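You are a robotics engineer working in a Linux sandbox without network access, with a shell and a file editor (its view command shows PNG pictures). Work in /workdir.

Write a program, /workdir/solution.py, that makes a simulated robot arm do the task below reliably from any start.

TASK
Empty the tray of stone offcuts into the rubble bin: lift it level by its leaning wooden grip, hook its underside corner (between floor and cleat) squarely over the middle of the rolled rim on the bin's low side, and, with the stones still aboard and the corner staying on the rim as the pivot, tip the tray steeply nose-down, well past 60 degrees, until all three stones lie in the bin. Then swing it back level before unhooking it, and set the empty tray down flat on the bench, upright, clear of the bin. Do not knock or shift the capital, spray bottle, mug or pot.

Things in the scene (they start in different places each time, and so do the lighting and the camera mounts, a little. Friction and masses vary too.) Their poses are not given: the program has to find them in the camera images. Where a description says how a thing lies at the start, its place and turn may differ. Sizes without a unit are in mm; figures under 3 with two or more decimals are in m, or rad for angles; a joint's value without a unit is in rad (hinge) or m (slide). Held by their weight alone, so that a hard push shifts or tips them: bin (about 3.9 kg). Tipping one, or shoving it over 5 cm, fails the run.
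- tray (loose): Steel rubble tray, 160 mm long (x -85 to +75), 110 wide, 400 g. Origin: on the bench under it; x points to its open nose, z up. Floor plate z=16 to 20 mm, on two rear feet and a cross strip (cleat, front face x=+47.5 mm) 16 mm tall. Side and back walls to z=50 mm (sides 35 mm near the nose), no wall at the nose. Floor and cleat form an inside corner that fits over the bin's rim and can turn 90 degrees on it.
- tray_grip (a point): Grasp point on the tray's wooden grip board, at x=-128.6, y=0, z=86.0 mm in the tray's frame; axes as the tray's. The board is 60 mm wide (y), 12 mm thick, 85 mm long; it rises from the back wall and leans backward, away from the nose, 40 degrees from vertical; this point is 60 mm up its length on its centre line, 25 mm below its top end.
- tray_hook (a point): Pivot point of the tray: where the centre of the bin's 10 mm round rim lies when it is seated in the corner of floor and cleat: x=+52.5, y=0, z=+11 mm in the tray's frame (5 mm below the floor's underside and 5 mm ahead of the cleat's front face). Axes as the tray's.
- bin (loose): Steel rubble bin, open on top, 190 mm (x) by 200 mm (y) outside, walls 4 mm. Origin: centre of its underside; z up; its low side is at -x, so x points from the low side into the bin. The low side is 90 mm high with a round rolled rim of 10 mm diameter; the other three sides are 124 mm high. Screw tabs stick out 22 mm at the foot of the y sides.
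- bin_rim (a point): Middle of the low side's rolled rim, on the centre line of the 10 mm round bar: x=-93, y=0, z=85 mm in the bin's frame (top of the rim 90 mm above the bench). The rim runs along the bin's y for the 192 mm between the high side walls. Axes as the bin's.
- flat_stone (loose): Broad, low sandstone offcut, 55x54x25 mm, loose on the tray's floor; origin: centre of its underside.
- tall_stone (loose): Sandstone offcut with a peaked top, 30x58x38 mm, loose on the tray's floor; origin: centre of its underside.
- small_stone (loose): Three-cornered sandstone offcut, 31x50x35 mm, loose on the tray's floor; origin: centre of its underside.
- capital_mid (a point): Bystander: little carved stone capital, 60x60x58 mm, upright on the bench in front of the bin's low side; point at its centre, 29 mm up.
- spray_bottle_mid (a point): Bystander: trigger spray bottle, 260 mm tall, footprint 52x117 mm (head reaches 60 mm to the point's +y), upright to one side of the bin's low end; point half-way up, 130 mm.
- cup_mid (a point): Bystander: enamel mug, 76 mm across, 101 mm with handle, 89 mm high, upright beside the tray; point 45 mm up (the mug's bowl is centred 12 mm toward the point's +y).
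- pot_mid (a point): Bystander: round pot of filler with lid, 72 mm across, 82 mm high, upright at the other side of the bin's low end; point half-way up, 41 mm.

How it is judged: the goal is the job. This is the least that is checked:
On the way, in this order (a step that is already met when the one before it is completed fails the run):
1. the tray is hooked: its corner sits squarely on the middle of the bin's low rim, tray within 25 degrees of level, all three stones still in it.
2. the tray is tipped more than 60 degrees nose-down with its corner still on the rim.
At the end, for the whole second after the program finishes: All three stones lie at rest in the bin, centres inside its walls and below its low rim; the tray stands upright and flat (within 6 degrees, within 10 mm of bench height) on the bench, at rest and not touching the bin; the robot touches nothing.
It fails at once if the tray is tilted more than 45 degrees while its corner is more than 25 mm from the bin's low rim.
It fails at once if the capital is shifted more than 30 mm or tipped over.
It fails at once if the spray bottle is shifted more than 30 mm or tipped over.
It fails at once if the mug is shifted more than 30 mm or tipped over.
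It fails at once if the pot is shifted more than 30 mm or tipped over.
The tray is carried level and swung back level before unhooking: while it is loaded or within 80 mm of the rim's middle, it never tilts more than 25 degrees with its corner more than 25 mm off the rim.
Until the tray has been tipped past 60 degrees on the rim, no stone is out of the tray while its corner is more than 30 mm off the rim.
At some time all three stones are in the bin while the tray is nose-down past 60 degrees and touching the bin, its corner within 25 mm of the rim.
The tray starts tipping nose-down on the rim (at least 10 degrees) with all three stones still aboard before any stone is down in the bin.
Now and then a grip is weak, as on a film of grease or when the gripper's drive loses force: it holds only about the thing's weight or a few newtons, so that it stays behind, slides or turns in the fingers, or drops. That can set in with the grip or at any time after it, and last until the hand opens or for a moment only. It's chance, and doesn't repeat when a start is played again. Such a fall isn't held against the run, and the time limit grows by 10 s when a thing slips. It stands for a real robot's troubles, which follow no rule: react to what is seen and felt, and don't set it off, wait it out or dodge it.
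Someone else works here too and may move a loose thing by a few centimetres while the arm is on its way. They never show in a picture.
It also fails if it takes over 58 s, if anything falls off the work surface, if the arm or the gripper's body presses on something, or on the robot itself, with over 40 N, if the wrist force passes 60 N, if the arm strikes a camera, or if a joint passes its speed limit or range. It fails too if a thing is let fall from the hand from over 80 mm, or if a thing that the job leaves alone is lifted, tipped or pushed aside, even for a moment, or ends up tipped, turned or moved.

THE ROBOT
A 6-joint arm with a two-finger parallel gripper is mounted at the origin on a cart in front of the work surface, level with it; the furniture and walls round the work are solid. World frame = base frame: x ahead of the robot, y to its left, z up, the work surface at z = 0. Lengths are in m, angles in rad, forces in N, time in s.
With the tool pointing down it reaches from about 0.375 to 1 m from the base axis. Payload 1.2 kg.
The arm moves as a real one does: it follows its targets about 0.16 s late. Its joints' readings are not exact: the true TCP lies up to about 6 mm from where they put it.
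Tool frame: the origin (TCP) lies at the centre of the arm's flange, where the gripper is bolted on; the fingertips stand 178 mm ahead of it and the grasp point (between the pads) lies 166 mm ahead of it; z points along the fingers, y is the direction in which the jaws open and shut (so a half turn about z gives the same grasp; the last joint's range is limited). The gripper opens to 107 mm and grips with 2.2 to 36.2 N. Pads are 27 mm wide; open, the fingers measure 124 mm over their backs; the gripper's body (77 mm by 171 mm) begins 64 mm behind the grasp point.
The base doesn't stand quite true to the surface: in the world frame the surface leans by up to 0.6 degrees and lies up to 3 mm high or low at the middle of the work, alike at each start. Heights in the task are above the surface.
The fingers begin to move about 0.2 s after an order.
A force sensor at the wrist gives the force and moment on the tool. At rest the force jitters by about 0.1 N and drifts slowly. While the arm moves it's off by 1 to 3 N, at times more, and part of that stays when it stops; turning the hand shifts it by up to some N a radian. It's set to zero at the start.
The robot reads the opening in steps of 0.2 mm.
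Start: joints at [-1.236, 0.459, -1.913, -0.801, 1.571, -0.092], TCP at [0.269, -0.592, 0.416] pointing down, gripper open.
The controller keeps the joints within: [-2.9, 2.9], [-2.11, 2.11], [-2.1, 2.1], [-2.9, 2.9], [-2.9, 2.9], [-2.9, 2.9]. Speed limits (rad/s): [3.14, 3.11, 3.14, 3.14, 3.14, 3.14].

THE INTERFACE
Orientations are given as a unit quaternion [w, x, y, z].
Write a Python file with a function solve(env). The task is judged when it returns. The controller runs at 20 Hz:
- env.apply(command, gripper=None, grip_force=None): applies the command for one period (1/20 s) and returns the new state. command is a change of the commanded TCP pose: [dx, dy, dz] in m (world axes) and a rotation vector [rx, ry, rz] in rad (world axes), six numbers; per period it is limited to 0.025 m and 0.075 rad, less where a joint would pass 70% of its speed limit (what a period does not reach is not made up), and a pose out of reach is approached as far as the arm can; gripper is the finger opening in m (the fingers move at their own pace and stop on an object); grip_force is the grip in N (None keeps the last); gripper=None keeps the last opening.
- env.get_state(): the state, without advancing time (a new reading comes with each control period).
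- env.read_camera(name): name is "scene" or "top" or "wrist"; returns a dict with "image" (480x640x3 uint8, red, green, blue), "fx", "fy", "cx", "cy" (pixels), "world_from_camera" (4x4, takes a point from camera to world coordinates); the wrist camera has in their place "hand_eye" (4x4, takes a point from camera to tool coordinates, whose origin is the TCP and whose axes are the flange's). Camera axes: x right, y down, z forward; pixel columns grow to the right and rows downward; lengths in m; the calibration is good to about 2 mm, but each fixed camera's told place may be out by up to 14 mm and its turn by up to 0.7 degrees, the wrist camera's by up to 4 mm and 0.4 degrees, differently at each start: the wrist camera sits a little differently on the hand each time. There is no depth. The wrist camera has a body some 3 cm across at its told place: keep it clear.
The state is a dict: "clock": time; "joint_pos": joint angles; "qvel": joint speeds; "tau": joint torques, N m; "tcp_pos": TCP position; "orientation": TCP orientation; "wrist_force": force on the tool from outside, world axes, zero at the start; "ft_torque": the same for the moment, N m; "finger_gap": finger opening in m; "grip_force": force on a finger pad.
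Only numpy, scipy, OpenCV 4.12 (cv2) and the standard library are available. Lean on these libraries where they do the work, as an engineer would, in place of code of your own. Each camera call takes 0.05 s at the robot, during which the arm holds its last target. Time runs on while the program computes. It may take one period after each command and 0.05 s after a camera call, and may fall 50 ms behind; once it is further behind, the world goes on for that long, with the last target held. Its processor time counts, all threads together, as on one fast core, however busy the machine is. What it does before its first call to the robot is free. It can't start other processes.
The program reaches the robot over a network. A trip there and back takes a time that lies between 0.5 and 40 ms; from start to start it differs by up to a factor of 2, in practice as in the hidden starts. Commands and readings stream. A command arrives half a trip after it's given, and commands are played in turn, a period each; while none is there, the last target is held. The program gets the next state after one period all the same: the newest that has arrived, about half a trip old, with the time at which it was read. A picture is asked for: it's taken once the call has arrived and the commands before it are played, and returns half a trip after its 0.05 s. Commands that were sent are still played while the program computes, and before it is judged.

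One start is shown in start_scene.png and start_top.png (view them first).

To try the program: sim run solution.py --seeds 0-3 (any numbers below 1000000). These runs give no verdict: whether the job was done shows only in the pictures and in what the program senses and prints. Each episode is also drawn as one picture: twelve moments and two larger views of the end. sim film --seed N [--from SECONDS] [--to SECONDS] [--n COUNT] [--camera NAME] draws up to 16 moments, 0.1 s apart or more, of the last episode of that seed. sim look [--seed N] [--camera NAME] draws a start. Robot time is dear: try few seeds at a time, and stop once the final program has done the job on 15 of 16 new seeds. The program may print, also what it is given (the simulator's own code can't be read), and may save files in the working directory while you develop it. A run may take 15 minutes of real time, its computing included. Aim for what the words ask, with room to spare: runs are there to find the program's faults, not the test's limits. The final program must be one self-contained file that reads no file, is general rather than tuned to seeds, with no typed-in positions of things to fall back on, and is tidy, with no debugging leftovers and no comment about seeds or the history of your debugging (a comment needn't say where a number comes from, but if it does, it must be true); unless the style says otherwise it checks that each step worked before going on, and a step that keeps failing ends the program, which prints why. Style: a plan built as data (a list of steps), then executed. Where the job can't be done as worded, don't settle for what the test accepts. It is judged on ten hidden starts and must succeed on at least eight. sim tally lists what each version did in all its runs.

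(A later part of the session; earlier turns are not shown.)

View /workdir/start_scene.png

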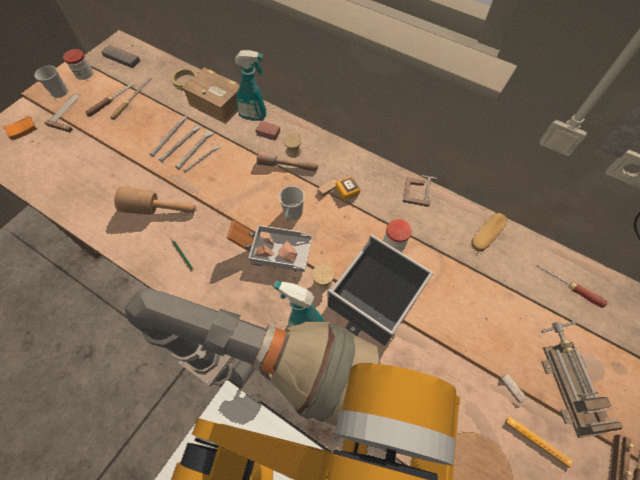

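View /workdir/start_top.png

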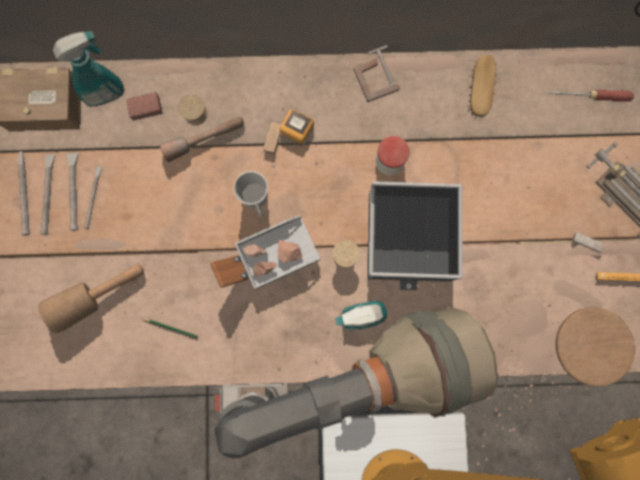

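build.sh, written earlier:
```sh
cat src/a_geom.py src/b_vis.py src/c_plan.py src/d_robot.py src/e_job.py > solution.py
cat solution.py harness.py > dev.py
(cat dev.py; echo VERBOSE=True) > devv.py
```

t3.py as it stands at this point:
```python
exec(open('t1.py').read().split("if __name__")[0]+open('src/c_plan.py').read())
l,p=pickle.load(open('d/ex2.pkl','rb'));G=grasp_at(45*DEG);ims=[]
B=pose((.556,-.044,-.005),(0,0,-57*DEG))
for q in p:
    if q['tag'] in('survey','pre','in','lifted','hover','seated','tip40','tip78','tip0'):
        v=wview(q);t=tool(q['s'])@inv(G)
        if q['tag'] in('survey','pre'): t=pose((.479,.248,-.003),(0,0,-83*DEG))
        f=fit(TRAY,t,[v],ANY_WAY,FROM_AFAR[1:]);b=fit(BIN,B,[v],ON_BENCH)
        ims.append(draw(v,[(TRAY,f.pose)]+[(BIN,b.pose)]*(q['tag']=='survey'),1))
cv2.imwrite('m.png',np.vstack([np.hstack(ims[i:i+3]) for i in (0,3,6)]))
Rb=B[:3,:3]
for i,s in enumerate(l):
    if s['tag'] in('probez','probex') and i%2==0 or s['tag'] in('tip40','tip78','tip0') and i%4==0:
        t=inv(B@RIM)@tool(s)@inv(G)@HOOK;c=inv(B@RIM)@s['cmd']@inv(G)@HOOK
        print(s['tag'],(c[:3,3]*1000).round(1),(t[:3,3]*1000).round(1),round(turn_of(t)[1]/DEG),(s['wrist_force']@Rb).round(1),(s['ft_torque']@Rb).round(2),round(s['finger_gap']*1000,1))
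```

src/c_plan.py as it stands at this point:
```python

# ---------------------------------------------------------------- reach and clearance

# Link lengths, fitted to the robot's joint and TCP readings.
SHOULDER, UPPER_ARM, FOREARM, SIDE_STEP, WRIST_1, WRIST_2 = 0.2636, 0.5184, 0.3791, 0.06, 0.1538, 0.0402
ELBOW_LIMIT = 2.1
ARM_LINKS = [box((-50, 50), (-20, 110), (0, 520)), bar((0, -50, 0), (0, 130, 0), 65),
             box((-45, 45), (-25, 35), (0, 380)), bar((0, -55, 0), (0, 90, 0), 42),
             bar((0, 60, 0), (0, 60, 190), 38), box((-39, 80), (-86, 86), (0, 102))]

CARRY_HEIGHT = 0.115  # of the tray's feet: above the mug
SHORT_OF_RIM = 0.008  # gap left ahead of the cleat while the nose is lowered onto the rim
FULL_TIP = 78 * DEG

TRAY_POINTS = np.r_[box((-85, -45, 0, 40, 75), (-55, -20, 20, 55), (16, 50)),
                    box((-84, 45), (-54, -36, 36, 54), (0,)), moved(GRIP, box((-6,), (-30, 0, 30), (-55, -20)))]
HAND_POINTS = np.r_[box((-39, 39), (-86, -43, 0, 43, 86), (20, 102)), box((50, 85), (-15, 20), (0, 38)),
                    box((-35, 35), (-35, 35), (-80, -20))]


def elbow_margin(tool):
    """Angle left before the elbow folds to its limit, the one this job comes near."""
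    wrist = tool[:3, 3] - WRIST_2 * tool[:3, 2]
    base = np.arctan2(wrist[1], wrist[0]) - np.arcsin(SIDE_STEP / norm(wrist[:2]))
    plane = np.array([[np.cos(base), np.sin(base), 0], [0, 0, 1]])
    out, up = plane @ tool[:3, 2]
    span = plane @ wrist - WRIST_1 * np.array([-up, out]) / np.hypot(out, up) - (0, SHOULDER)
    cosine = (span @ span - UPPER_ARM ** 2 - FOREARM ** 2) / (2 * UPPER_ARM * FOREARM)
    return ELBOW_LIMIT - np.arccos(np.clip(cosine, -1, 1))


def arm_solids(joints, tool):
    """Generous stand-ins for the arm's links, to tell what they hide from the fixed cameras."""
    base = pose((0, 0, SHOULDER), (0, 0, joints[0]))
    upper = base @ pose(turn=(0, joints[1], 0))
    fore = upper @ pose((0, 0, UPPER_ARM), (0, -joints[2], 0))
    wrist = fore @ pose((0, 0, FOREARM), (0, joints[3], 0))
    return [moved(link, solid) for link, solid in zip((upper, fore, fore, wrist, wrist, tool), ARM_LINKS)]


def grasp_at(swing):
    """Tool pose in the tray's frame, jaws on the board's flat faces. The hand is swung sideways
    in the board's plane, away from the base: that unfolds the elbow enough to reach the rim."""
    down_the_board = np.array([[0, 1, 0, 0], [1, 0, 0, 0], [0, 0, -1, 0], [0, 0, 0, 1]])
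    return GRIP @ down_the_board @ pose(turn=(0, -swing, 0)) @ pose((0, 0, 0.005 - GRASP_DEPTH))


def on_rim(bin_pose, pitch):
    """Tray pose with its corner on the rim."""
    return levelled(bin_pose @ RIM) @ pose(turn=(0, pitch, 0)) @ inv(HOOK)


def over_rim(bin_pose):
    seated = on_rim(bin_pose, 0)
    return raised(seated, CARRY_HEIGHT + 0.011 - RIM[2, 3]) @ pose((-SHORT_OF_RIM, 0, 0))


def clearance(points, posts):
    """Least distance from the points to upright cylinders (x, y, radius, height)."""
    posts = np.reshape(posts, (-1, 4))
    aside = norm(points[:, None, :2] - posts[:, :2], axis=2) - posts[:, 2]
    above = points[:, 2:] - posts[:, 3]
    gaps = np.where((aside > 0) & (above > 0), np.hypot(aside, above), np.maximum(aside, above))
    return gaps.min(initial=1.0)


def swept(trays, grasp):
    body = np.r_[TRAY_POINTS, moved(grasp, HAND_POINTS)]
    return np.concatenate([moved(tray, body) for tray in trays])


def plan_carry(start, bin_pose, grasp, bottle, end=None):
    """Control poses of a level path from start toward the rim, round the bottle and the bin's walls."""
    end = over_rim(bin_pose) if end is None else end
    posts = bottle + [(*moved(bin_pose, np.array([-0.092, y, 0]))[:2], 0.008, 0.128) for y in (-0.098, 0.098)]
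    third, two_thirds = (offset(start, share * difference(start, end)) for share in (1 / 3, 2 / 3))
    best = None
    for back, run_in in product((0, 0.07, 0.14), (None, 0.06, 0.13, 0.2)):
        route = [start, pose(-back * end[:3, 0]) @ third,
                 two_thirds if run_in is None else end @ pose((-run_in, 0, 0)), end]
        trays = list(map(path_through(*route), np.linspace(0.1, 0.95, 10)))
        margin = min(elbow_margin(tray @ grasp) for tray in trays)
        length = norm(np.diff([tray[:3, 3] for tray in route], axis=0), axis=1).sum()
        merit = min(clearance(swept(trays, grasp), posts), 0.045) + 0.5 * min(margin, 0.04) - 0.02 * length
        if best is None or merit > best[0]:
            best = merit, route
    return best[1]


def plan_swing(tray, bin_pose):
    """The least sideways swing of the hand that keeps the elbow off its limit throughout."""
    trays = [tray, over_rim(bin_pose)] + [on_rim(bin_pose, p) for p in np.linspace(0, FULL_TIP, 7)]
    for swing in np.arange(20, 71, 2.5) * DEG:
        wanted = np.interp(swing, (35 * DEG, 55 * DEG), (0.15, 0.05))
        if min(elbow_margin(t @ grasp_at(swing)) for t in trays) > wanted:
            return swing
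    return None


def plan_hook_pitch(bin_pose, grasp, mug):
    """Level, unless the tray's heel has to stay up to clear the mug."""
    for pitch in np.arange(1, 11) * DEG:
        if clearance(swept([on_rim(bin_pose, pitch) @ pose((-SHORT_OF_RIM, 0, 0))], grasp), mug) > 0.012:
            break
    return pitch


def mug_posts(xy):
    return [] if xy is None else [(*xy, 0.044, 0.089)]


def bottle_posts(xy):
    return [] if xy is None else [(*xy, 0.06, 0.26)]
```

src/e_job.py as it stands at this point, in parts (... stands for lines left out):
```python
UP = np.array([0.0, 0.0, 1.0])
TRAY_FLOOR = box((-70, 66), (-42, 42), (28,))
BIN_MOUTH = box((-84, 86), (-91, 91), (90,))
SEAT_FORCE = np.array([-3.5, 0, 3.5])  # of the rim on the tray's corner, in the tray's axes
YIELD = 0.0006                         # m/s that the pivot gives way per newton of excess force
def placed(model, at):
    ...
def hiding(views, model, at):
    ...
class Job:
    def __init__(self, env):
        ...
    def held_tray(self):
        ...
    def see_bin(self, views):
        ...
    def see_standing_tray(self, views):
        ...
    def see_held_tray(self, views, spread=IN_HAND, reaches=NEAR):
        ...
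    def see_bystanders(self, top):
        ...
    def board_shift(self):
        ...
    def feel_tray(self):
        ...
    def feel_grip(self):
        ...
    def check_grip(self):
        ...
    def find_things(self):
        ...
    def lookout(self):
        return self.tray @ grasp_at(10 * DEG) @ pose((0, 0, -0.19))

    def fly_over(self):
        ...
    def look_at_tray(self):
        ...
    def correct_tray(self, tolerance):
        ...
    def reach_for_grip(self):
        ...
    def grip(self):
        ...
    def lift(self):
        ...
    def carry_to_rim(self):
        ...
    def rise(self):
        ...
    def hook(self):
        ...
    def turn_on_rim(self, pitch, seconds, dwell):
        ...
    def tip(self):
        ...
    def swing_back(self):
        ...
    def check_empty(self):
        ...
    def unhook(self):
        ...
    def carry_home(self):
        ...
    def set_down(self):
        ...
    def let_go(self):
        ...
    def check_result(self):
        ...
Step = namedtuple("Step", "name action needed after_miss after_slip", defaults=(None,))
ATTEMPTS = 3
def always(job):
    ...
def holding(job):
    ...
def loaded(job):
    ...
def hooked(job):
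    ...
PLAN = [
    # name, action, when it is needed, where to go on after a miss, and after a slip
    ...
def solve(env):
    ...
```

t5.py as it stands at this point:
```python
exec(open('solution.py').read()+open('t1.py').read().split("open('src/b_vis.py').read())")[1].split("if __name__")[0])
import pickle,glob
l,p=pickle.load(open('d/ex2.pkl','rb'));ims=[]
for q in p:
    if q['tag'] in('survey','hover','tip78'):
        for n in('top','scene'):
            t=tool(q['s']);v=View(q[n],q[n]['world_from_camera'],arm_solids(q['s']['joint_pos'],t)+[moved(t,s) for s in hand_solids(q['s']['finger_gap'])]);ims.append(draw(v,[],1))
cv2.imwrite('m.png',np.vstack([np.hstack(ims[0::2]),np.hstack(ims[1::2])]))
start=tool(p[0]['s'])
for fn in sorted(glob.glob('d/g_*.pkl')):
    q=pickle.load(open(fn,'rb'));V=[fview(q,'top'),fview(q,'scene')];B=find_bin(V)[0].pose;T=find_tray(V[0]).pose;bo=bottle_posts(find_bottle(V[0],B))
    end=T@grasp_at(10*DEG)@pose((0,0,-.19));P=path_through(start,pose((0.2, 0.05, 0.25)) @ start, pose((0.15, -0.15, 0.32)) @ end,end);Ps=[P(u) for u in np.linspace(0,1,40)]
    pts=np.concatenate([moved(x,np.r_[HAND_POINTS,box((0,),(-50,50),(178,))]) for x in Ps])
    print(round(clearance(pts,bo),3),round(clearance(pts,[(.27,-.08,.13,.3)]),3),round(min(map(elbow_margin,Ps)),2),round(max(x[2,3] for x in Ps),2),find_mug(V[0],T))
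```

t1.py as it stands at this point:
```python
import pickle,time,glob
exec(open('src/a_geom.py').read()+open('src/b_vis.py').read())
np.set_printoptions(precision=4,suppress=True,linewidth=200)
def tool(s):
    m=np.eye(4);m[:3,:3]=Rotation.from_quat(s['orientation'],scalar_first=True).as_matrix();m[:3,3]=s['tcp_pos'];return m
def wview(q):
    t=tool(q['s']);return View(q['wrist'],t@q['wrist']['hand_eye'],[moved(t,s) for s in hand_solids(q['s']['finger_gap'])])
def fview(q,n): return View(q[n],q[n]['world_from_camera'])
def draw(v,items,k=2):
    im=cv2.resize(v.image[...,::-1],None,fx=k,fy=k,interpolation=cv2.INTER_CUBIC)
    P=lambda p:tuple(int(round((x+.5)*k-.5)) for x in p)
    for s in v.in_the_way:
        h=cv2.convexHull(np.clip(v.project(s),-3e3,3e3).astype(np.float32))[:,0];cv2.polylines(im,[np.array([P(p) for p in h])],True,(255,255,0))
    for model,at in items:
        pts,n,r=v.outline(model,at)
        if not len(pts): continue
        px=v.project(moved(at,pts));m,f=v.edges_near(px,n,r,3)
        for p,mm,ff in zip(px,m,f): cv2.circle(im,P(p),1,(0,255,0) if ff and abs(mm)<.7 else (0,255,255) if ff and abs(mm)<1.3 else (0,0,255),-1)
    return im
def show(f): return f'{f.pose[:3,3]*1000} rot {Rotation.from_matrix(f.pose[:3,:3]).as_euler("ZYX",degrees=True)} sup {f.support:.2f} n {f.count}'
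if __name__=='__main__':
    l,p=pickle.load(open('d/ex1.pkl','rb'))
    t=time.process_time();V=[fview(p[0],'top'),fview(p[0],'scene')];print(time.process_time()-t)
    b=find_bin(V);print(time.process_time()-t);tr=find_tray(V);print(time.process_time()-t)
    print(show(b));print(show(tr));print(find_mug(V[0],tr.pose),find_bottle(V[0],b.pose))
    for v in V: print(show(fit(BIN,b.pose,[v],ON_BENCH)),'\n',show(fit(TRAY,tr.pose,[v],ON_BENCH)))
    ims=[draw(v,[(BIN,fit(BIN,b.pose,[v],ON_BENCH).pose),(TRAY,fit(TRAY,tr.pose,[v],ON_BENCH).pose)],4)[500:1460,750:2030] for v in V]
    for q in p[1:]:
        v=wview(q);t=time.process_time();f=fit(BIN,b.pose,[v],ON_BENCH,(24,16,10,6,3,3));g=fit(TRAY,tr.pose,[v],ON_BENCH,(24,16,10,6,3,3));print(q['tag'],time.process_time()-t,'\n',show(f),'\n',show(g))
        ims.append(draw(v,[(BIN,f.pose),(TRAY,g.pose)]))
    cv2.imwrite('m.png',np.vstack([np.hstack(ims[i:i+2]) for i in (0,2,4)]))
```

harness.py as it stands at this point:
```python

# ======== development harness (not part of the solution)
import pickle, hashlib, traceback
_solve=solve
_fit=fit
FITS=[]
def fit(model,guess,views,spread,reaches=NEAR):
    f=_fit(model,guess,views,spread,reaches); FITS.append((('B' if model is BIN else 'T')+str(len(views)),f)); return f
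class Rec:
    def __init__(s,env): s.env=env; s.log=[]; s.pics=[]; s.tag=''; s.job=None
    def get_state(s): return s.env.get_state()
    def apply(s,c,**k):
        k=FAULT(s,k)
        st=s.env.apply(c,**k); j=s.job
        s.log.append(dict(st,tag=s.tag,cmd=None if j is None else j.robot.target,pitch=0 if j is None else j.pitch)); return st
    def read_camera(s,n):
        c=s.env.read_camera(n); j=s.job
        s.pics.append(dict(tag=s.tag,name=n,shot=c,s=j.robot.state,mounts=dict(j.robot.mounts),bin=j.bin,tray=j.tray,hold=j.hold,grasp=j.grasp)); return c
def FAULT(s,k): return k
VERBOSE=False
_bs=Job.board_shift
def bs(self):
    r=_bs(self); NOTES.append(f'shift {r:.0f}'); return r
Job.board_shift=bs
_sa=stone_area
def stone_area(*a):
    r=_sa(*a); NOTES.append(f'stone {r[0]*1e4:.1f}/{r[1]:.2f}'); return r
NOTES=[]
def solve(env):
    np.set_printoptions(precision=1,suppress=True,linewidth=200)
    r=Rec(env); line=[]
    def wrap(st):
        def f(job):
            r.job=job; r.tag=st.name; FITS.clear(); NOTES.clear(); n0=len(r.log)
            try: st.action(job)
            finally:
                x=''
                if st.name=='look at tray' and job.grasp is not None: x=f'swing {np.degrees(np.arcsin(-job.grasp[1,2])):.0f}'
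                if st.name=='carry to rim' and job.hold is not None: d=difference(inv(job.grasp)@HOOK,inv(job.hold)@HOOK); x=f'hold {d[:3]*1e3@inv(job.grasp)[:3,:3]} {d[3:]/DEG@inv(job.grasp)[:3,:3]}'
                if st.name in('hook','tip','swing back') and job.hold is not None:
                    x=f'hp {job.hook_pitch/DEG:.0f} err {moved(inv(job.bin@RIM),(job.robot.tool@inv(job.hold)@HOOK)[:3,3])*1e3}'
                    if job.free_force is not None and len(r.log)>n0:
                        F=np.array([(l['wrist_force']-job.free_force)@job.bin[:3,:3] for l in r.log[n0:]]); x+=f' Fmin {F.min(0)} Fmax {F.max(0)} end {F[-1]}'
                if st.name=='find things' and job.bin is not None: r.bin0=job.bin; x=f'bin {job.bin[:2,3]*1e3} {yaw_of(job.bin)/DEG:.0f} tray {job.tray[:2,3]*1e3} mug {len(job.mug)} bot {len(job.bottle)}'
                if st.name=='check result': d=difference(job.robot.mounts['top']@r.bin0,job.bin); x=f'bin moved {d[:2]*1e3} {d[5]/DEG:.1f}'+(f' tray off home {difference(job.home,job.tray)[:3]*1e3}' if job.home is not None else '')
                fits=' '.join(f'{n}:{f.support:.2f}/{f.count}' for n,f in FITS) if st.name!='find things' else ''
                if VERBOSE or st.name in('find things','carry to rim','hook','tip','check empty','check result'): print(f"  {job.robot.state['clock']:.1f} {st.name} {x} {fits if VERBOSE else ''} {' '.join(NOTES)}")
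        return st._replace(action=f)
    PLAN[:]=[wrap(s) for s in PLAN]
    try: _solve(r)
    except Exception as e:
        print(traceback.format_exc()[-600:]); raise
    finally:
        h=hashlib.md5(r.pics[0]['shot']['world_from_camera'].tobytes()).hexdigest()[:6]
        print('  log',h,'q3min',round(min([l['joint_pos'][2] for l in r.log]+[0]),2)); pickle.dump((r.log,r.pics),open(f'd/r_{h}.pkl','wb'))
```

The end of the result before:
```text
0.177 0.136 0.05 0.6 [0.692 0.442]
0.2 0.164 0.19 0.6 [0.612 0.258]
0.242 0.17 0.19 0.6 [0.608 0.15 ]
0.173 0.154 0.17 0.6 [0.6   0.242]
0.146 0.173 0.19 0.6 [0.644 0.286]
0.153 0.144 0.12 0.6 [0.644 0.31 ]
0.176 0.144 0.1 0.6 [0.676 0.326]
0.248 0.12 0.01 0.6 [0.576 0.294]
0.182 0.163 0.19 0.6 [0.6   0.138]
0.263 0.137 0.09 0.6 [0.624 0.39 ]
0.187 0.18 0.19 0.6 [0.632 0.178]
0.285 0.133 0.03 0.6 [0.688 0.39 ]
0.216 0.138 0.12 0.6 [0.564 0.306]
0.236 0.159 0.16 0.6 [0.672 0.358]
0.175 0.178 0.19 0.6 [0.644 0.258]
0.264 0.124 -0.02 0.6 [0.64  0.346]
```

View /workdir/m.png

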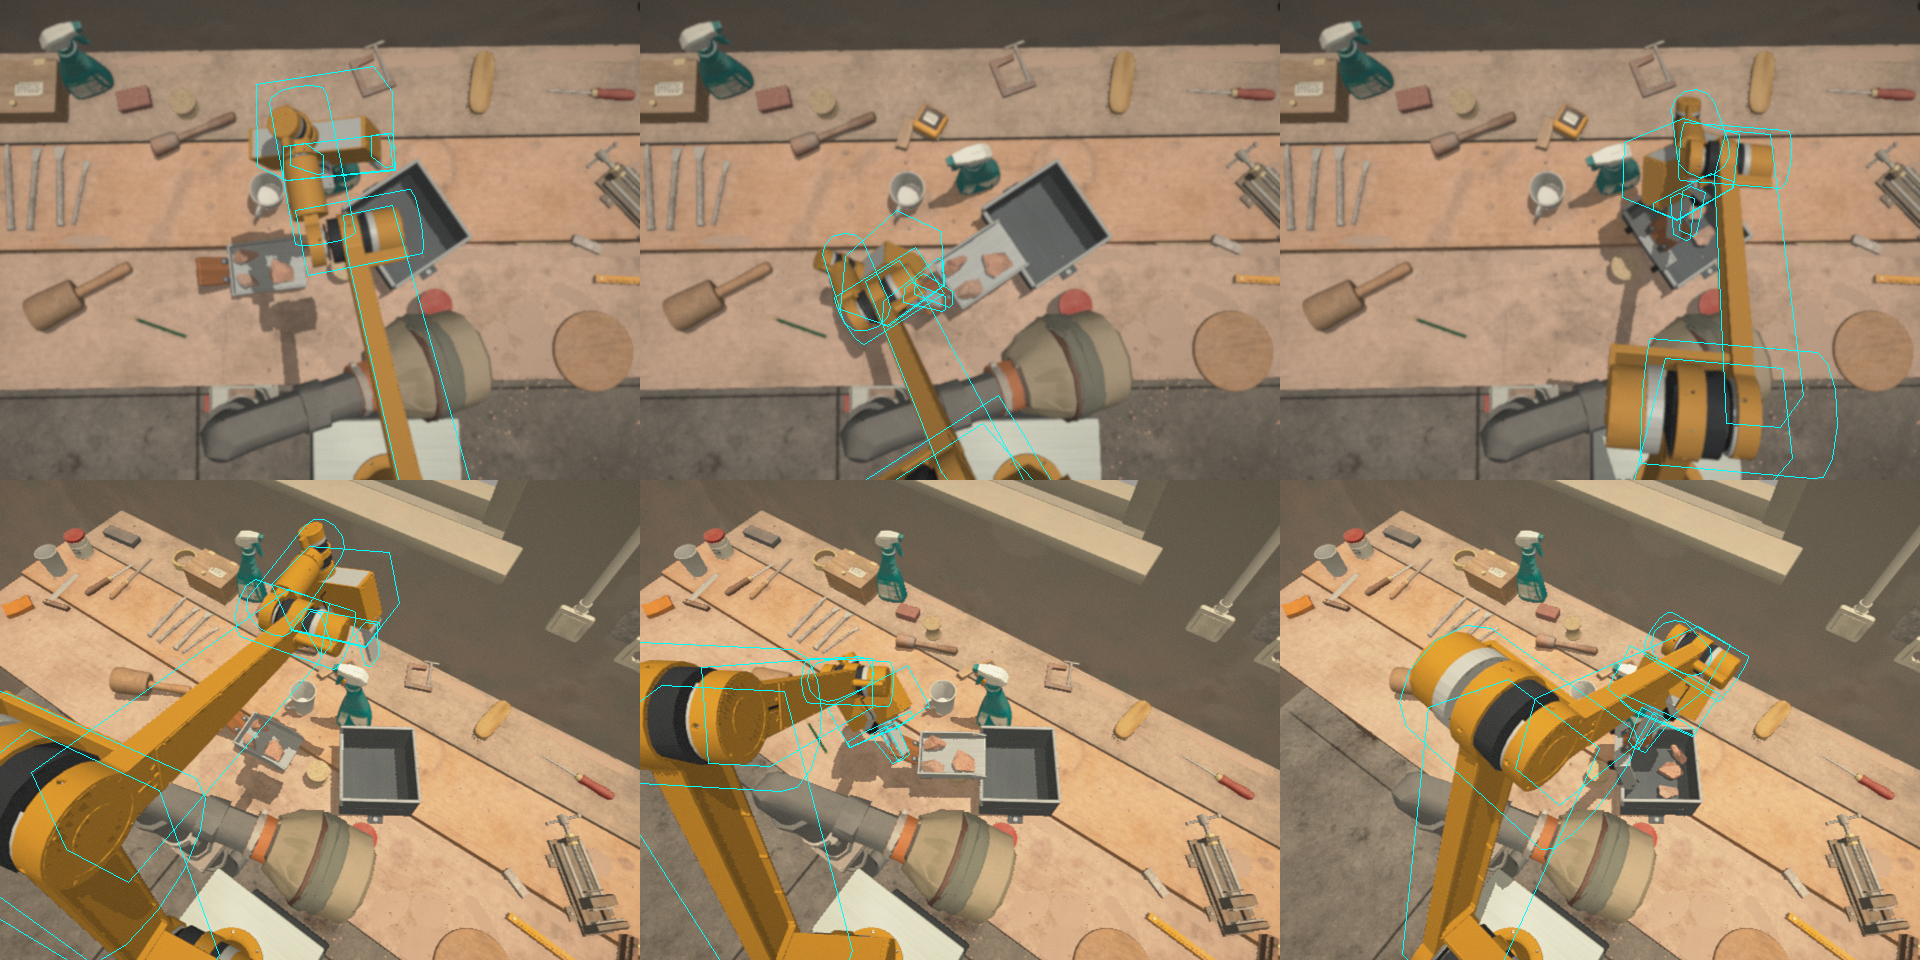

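```bash
cd /workdir; python3 - <<'E'
s=open('src/c_plan.py').read()
a=s.index("ARM_LINKS =");b=s.index("\nCARRY_HEIGHT")
s=s[:a]+"""ARM_LINKS = [box((-45, 45), (20, 125), (0, 520)), bar((0, 0, 0), (0, 140, 0), 60),
             box((-36, 36), (2, 36), (0, 380)), bar((0, -35, 0), (0, 90, 0), 36),
             bar((0, 60, 0), (0, 60, 185), 32), box((-39, 39), (-86, 86), (0, 102))]
"""+s[b:]
open('src/c_plan.py','w').write(s)
s=open('src/e_job.py').read()
s=s.replace("grasp_at(10 * DEG) @ pose((0, 0, -0.19))","grasp_at(20 * DEG) @ pose((0, 0, -0.2))").replace("pose((0.2, 0.05, 0.25)) @ start, pose((0.15, -0.15, 0.32)) @ end","pose((0.27, 0.1, 0.22)) @ start, pose((0.17, -0.2, 0.28)) @ end")
open('src/e_job.py','w').write(s)
s=open('t5.py').read()
s=s.replace("grasp_at(10*DEG)@pose((0,0,-.19))","grasp_at(20*DEG)@pose((0,0,-.2))").replace("pose((0.2, 0.05, 0.25)) @ start, pose((0.15, -0.15, 0.32)) @ end","pose((0.27, 0.1, 0.22)) @ start, pose((0.17, -0.2, 0.28)) @ end")
open('t5.py','w').write(s)
E
sh build.sh; python3 t5.py; sim run devv.py --seeds 1-2
```

```text
0.182 0.146 0.13 0.57 [0.692 0.442]
0.218 0.17 0.19 0.57 [0.612 0.258]
0.185 0.181 0.19 0.57 [0.608 0.15 ]
0.186 0.166 0.19 0.57 [0.6   0.242]
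0.133 0.182 0.19 0.57 [0.644 0.286]
0.132 0.155 0.19 0.57 [0.644 0.31 ]
0.129 0.158 0.18 0.57 [0.676 0.326]
0.194 0.121 0.1 0.57 [0.576 0.294]
0.133 0.178 0.19 0.57 [0.6   0.138]
0.209 0.148 0.16 0.57 [0.624 0.39 ]
0.135 0.191 0.19 0.57 [0.632 0.178]
0.232 0.141 0.11 0.57 [0.688 0.39 ]
0.161 0.149 0.19 0.57 [0.564 0.306]
0.181 0.166 0.19 0.57 [0.672 0.358]
0.128 0.188 0.19 0.57 [0.644 0.258]
0.215 0.125 0.07 0.57 [0.64  0.346]
seed 1: ran (34.13 s, 0.25 s of it while the program computed)
  peaks (forces smoothed over 0.04 s; joint_speed as a share of its limit): {'wrist_N': 7.76, 'joint_speed': 0.25}
  printed:
      0.0 find things bin [555.9 -27.2] -58 tray [477.4 265.5] mug 1 bot 1  
      5.6 fly over   
      5.6 look at tray swing 45 B2:0.99/377 T2:1.00/217 T1:0.88/201 T1:0.88/201 T1:0.88/198 T1:0.88/199 T1:0.88/200 
      8.3 reach for grip  T1:0.79/202 T2:1.00/203 T1:0.83/227 T2:1.00/188 
      9.2 grip   
      10.9 lift   shift 7 shift 7
      13.2 carry to rim hold [-0.2 -0.1  0.3] [-0.   0.  -1.2] B2:0.99/376 T2:0.99/215 B2:0.98/313 T2:0.98/162 shift 7
      16.7 hook hp 1 err [-1.3  0.5  4.5] Fmin [-6.  -0.8 -4.8] Fmax [1.5 0.8 5.6] end [-5.1  0.6  5.6]  shift 7
      22.0 tip hp 1 err [-0.9  0.5  7.3] Fmin [-5.3 -1.9  1.2] Fmax [ 4.8  1.5 10.2] end [4.6 1.1 5.7]  
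      25.7 swing back hp 1 err [-1.3 -1.2  4.6] Fmin [-6.  -1.5  0.8] Fmax [5.2 2.8 8.7] end [-4.6  0.8  4.8]  
      25.7 check empty   stone 0.0/1.00 stone 0.0/1.00
      26.6 unhook   
      28.7 carry home   shift 7
      30.8 set down   shift 7
      32.7 let go   
    the tray is empty and stands on the bench; 44 cm2 of stone show in the bin
      32.7 check result bin moved [ 1.2 -0.1] 0.1 tray off home [ 0.5 -0.4  0.5] B2:0.98/375 T2:1.00/207 stone 44.3/1.00
      log 7f4840 q3min -1.99
seed 2: ran (35.35 s, 0.25 s of it while the program computed)
  peaks (forces smoothed over 0.04 s; joint_speed as a share of its limit): {'wrist_N': 8.5, 'joint_speed': 0.57}
  printed:
      0.0 find things bin [ 647.2 -192.7] -84 tray [555.6 285. ] mug 1 bot 1  
      5.8 fly over   
      5.8 look at tray swing 20 B2:0.99/425 T2:0.99/197 T1:0.86/200 T1:0.86/199 T1:0.21/203 T1:0.87/197 T1:0.86/200 
      8.3 reach for grip  T1:0.73/286 T2:0.99/198 T1:0.83/314 T2:1.00/175 
      9.2 grip   
      10.9 lift   shift 1 shift 1
      13.4 carry to rim hold [ 4.5 -2.5  0.5] [ 0.   0.  -1.1] B2:0.99/425 T2:0.96/196 B2:0.98/362 T2:0.97/131 shift 1
      17.4 hook hp 1 err [-1.5  0.9  1.1] Fmin [-4.6 -1.3 -0.9] Fmax [1.2 0.9 3.4] end [-4.5 -0.2  3.4]  shift 0
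      22.6 tip hp 1 err [-5.8  0.1 -4.7] Fmin [-5.3 -2.6  0.3] Fmax [ 5.3  1.6 13.7] end [4.6 0.1 3.4]  
      26.3 swing back hp 1 err [-2.1 -0.1 -0.3] Fmin [-6.6 -1.3  3.1] Fmax [ 4.6  2.  10.6] end [-4.8  0.4  6.6]  
      26.3 check empty   stone 0.0/1.00 stone 0.0/1.00
      27.2 unhook   
      29.7 carry home   shift 1
      32.0 set down   shift 0
      33.9 let go   
    the tray is empty and stands on the bench; 42 cm2 of stone show in the bin
      33.9 check result bin moved [ 1.  -0.3] -0.1 tray off home [0.  1.7 0.1] B2:0.98/426 T2:0.99/197 stone 42.4/1.00
      log eaf545 q3min -1.91
seed 1 drawn, picture: /workdir/pics/film_22_1.png
seed 2 drawn, picture: /workdir/pics/film_22_2.png
2 run
```

```bash
cd /workdir; cat > lib.py <<'E'
exec(open('solution.py').read()+open('t1.py').read().split("open('src/b_vis.py').read())")[1].split("if __name__")[0])
import pickle,glob,sys
def load(h): return pickle.load(open(f'd/r_{h}.pkl','rb'))
def view(q):
    t=tool(q['s']);H=[moved(t,s) for s in hand_solids(q['s']['finger_gap'])]
    if q['name']=='wrist': return View(q['shot'],t@q['shot']['hand_eye'],H)
    return View(q['shot'],q['mounts'][q['name']]@q['shot']['world_from_camera'],H+arm_solids(q['s']['joint_pos'],t))
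def trace(l,tags,B,step=2):
    for i,s in enumerate(l):
        if s['tag'] in tags and i%step==0: print(round(s['clock'],2),s['tag'],(s['tcp_pos']@B[:3,:3]*1000).round(1),round(s['pitch']/DEG),(s['wrist_force']@B[:3,:3]).round(1),(s['ft_torque']@B[:3,:3]).round(2),round(s['finger_gap']*1000,1),round(s['grip_force'],1))
def sheet(ims,n=4,fn='m.png'):
    ims=ims+[ims[0]*0]*(-len(ims)%n);cv2.imwrite(fn,np.vstack([np.hstack(ims[i:i+n]) for i in range(0,len(ims),n)]))
E
cat > t6.py <<'E'
exec(open('lib.py').read())
l,p=load('7f4840');trace(l,('hook',),p[-1]['bin']);trace(l,('tip','swing back'),p[-1]['bin'],6)
ims=[cv2.resize(q['shot']['image'][40:280,200:440,::-1],None,fx=2,fy=2) for q in p if q['name']=='wrist' and q['tag'] in('grip','lift')][:2]
c=[q for q in p if q['tag']=='carry to rim' and q['name']!='wrist'][-2:];V=[view(q) for q in c];q=c[0];T=tool(q['s'])@inv(q['hold'])
b=fit(BIN,q['bin'],hiding(V,TRAY,T),ON_BENCH);print(show(b));print(show(fit(BIN,q['bin'],hiding(V,TRAY,T),ANY_WAY)))
for sp in(IN_HAND,ANY_WAY): f=fit(TRAY,T,hiding(V,BIN,b.pose),sp);print(show(f),moved(inv(b.pose@RIM),(f.pose@HOOK)[:3,3]))
for v in V:
    u=v.project((b.pose@RIM)[None,:3,3])[0].astype(int);ims.append(draw(v,[(TRAY,f.pose),(BIN,b.pose)],3)[(u[1]-80)*3:(u[1]+80)*3,(u[0]-80)*3:(u[0]+80)*3])
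sheet(ims,2)
E
python3 t6.py
```

View /workdir/m.png

```text
13.48 hook [-19.3 563.1 283.8] 0 [-2.6  2.5 -8.3] [1.22 1.51 0.03] 11.8 36.3
13.58 hook [-19.  563.1 282.6] 0 [-2.9  1.8 -7.6] [1.15 1.41 0.04] 11.8 36.3
13.68 hook [-18.3 562.7 276. ] 0 [-1.5  3.1 -8.3] [1.17 1.45 0.06] 11.8 36.3
13.78 hook [-17.4 561.8 264.9] 0 [-2.2  2.1 -8.2] [1.23 1.54 0.02] 11.8 36.4
13.88 hook [-16.6 560.9 255. ] 0 [-1.3  2.7 -9.2] [1.3  1.61 0.02] 11.8 36.4
13.98 hook [-16.2 560.6 250.6] 0 [-3.   2.7 -7.2] [ 1.1   1.23 -0.01] 11.8 36.3
14.08 hook [-16.1 560.8 250.3] 0 [-2.6  2.8 -6.1] [ 0.82  0.92 -0.05] 11.8 36.2
14.18 hook [-16.1 560.9 250.3] 0 [-2.5  2.8 -5.4] [ 0.74  0.82 -0.1 ] 11.8 36.2
14.28 hook [-16.1 560.8 250.3] 0 [-3.1  2.6 -5.4] [ 0.68  0.78 -0.11] 11.8 36.2
14.38 hook [-16.1 560.8 250.3] 0 [-2.9  2.2 -5.5] [ 0.68  0.77 -0.11] 11.8 36.2
14.48 hook [-16.1 560.8 250.4] 0 [-2.9  2.3 -5.9] [ 0.68  0.73 -0.05] 11.8 36.2
14.58 hook [-16.1 560.8 250.3] 0 [-2.9  2.1 -5.6] [ 0.65  0.67 -0.06] 11.8 36.2
14.68 hook [-16.1 560.8 250.3] 0 [-3.   2.3 -4.9] [ 0.55  0.58 -0.14] 11.8 36.2
14.78 hook [-16.1 560.8 249.9] 0 [-3.   2.4 -3.6] [ 0.37  0.32 -0.18] 11.8 36.2
14.88 hook [-16.1 560.9 249.2] 0 [-3.6  2.8 -2.4] [ 0.25  0.03 -0.13] 11.8 36.3
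14.98 hook [-16.1 560.9 249.2] 0 [-3.9  2.9 -2.3] [ 0.25 -0.   -0.13] 11.8 36.3
15.08 hook [-16.1 560.8 249.2] 0 [-3.3  2.8 -2.4] [ 0.32  0.02 -0.03] 11.8 36.3
15.18 hook [-16.1 560.8 249.2] 0 [-3.2  2.9 -2.8] [0.37 0.01 0.05] 11.8 36.3
15.28 hook [-16.1 560.8 249.1] 0 [-3.   2.9 -3. ] [ 0.4  -0.01  0.08] 11.8 36.3
15.38 hook [-15.9 560.8 249.1] 0 [-3.2  3.2 -2.2] [ 0.36 -0.01  0.02] 11.8 36.3
15.48 hook [-15.4 560.8 249.2] 0 [-3.3  2.9 -2.1] [ 0.35 -0.05 -0.  ] 11.8 36.3
15.58 hook [-14.8 560.8 249.2] 0 [-3.4  2.2 -2.6] [ 0.34 -0.02 -0.04] 11.8 36.3
15.68 hook [-14.1 560.9 249.2] 0 [-4.   2.6 -2.6] [ 0.32 -0.03 -0.1 ] 11.8 36.3
15.78 hook [-13.5 560.9 249.2] 0 [-3.9  2.6 -2.8] [ 0.32 -0.04 -0.06] 11.8 36.3
15.88 hook [-12.8 560.9 249.2] 0 [-3.9  2.5 -2.3] [ 0.32 -0.02 -0.06] 11.8 36.3
15.98 hook [-12.2 560.8 249.2] 0 [-3.7  2.5 -2.2] [ 0.31 -0.01 -0.07] 11.8 36.3
16.08 hook [-11.6 560.8 249.2] 0 [-3.4  2.3 -2.4] [ 0.3  -0.01 -0.06] 11.8 36.3
16.18 hook [-11.  560.8 249.2] 0 [-4.1  2.6 -2.1] [ 0.31 -0.01 -0.07] 11.8 36.3
16.28 hook [-10.4 560.8 249.2] 0 [-3.8  2.8 -2.4] [ 0.29 -0.02 -0.07] 11.8 36.3
16.38 hook [ -9.8 560.8 249.2] 0 [-3.5  2.8 -2.1] [ 0.31 -0.02 -0.07] 11.8 36.3
16.48 hook [ -9.5 560.8 249.3] 0 [-7.1  3.  -0.2] [ 0.12  0.18 -0.5 ] 11.8 36.3
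16.58 hook [ -9.4 560.9 249.4] 0 [-8.3  3.2  0. ] [ 0.03  0.23 -0.66] 11.8 36.3
16.68 hook [ -9.4 560.9 249.5] 0 [-8.1  3.3  0. ] [ 0.05  0.24 -0.64] 11.8 36.3
16.85 tip [ -9.4 560.9 249.5] 1 [-8.1  3.1 -0. ] [ 0.07  0.22 -0.62] 11.8 36.3
17.15 tip [ -8.1 560.9 251.4] 2 [-6.9  3.7 -1. ] [ 0.14  0.14 -0.53] 11.8 36.3
17.45 tip [ -1.4 560.8 261.1] 5 [-7.2  3.4  0. ] [ 0.22  0.23 -0.48] 11.8 36.3
17.75 tip [ 11.8 561.1 277.6] 10 [-6.7  2.8 -0.1] [ 0.28  0.16 -0.48] 11.8 36.3
18.05 tip [ 31.9 561.6 299.1] 17 [-5.6  3.4 -0.7] [ 0.34  0.06 -0.49] 11.8 36.3
18.35 tip [ 59.6 562.2 322.9] 24 [-5.1  3.1 -0.1] [ 0.35 -0.05 -0.5 ] 11.8 36.3
18.65 tip [ 94.3 562.9 345.9] 32 [-4.2  2.1 -1.3] [ 0.31 -0.09 -0.41] 11.8 36.2
18.95 tip [134.4 563.7 364.8] 41 [-3.8  2.7 -0.1] [ 0.09 -0.14 -0.44] 11.8 36.2
19.25 tip [177.7 564.2 378.3] 49 [-1.5  3.3 -0.7] [ 0.34 -0.34 -0.16] 11.8 36.2
19.55 tip [221.1 565.2 384.7] 57 [-2.7  2.3  1.6] [-0.11 -0.3  -0.36] 11.8 36.2
19.85 tip [261.2 566.  385.2] 65 [-1.9  2.4  2. ] [-0.12 -0.45 -0.25] 11.8 36.2
20.15 tip [295.5 566.7 381.5] 70 [-1.8  2.2  3.2] [-0.1  -0.58 -0.15] 11.8 36.2
20.45 tip [321.7 567.4 375.6] 75 [0.2 4.  3. ] [-0.35 -0.7  -0.07] 12.0 36.3
20.75 tip [339.3 567.7 370.5] 77 [0.7 2.8 3. ] [-0.17 -0.87  0.04] 12.0 36.4
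21.05 tip [347.3 568.  367.6] 78 [1.5 3.2 3.6] [-0.15 -1.    0.1 ] 12.0 36.4
21.35 tip [348.  568.2 367.1] 78 [1.7 3.4 3.3] [-0.04 -1.16  0.16] 12.0 36.6
21.65 tip [348.1 568.3 367. ] 78 [1.7 3.6 2.4] [ 0.16 -1.29  0.15] 12.0 36.7
21.95 tip [348.1 568.3 366.9] 78 [1.8 3.9 0.4] [ 0.48 -1.46  0.13] 12.0 36.7
22.25 swing back [347.6 568.5 367. ] 77 [2.4 4.3 3. ] [ 0.15 -1.25  0.17] 12.0 36.6
22.55 swing back [335.9 568.3 371. ] 73 [ 1.5  4.2 -0.1] [ 0.48 -1.34  0.11] 12.0 36.5
22.85 swing back [309.6 567.5 378.1] 67 [ 0.7  4.3 -3.9] [ 0.95 -1.53  0.23] 12.0 36.5
23.15 swing back [271.  566.6 383.9] 58 [ 0.5  2.8 -2.8] [ 0.64 -1.21  0.15] 11.8 36.4
23.45 swing back [222.6 565.5 384.3] 48 [-1.8  2.6  0. ] [ 0.35 -0.85  0.01] 11.8 36.3
23.75 swing back [169.2 564.2 375.6] 38 [-1.6  2.4  0.1] [ 0.29 -0.56 -0.15] 11.8 36.2
24.05 swing back [116.8 562.6 357.4] 27 [-2.8  3.4 -3. ] [ 0.7  -0.29  0.04] 11.8 36.2
24.35 swing back [ 70.9 561.6 331. ] 18 [-2.   1.9 -0.9] [ 0.46  0.06 -0.31] 11.8 36.2
24.65 swing back [ 35.  560.7 301.8] 10 [-8.4  4.1 -0.7] [ 0.21  0.31 -0.54] 11.8 36.2
24.95 swing back [ 10.2 560.  275.4] 4 [-7.5  4.2 -0.9] [ 0.18  0.34 -0.52] 11.8 36.2
25.25 swing back [ -3.9 559.8 257.1] 1 [-8.8  3.7  0.7] [ 0.02  0.42 -0.75] 11.8 36.2
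25.55 swing back [ -8.7 559.6 250.3] 1 [-7.5  3.2 -1. ] [ 0.05  0.41 -0.69] 11.8 36.2
[562.3609 -43.4546  -5.0091] rot [-57.6152  -0.1768   0.1599] sup 0.98 n 314
[564.1811 -42.9156  -6.4786] rot [-57.5193  -0.3823   0.9882] sup 0.98 n 309
[480.3723  88.0986 112.2236] rot [-57.8685   0.0123   0.0292] sup 0.98 n 162 [-0.0091  0.0013  0.0435]
[479.5768  87.7815 112.8733] rot [-57.8571   0.0915  -1.3339] sup 0.99 n 160 [-0.0092  0.0008  0.0441]
```

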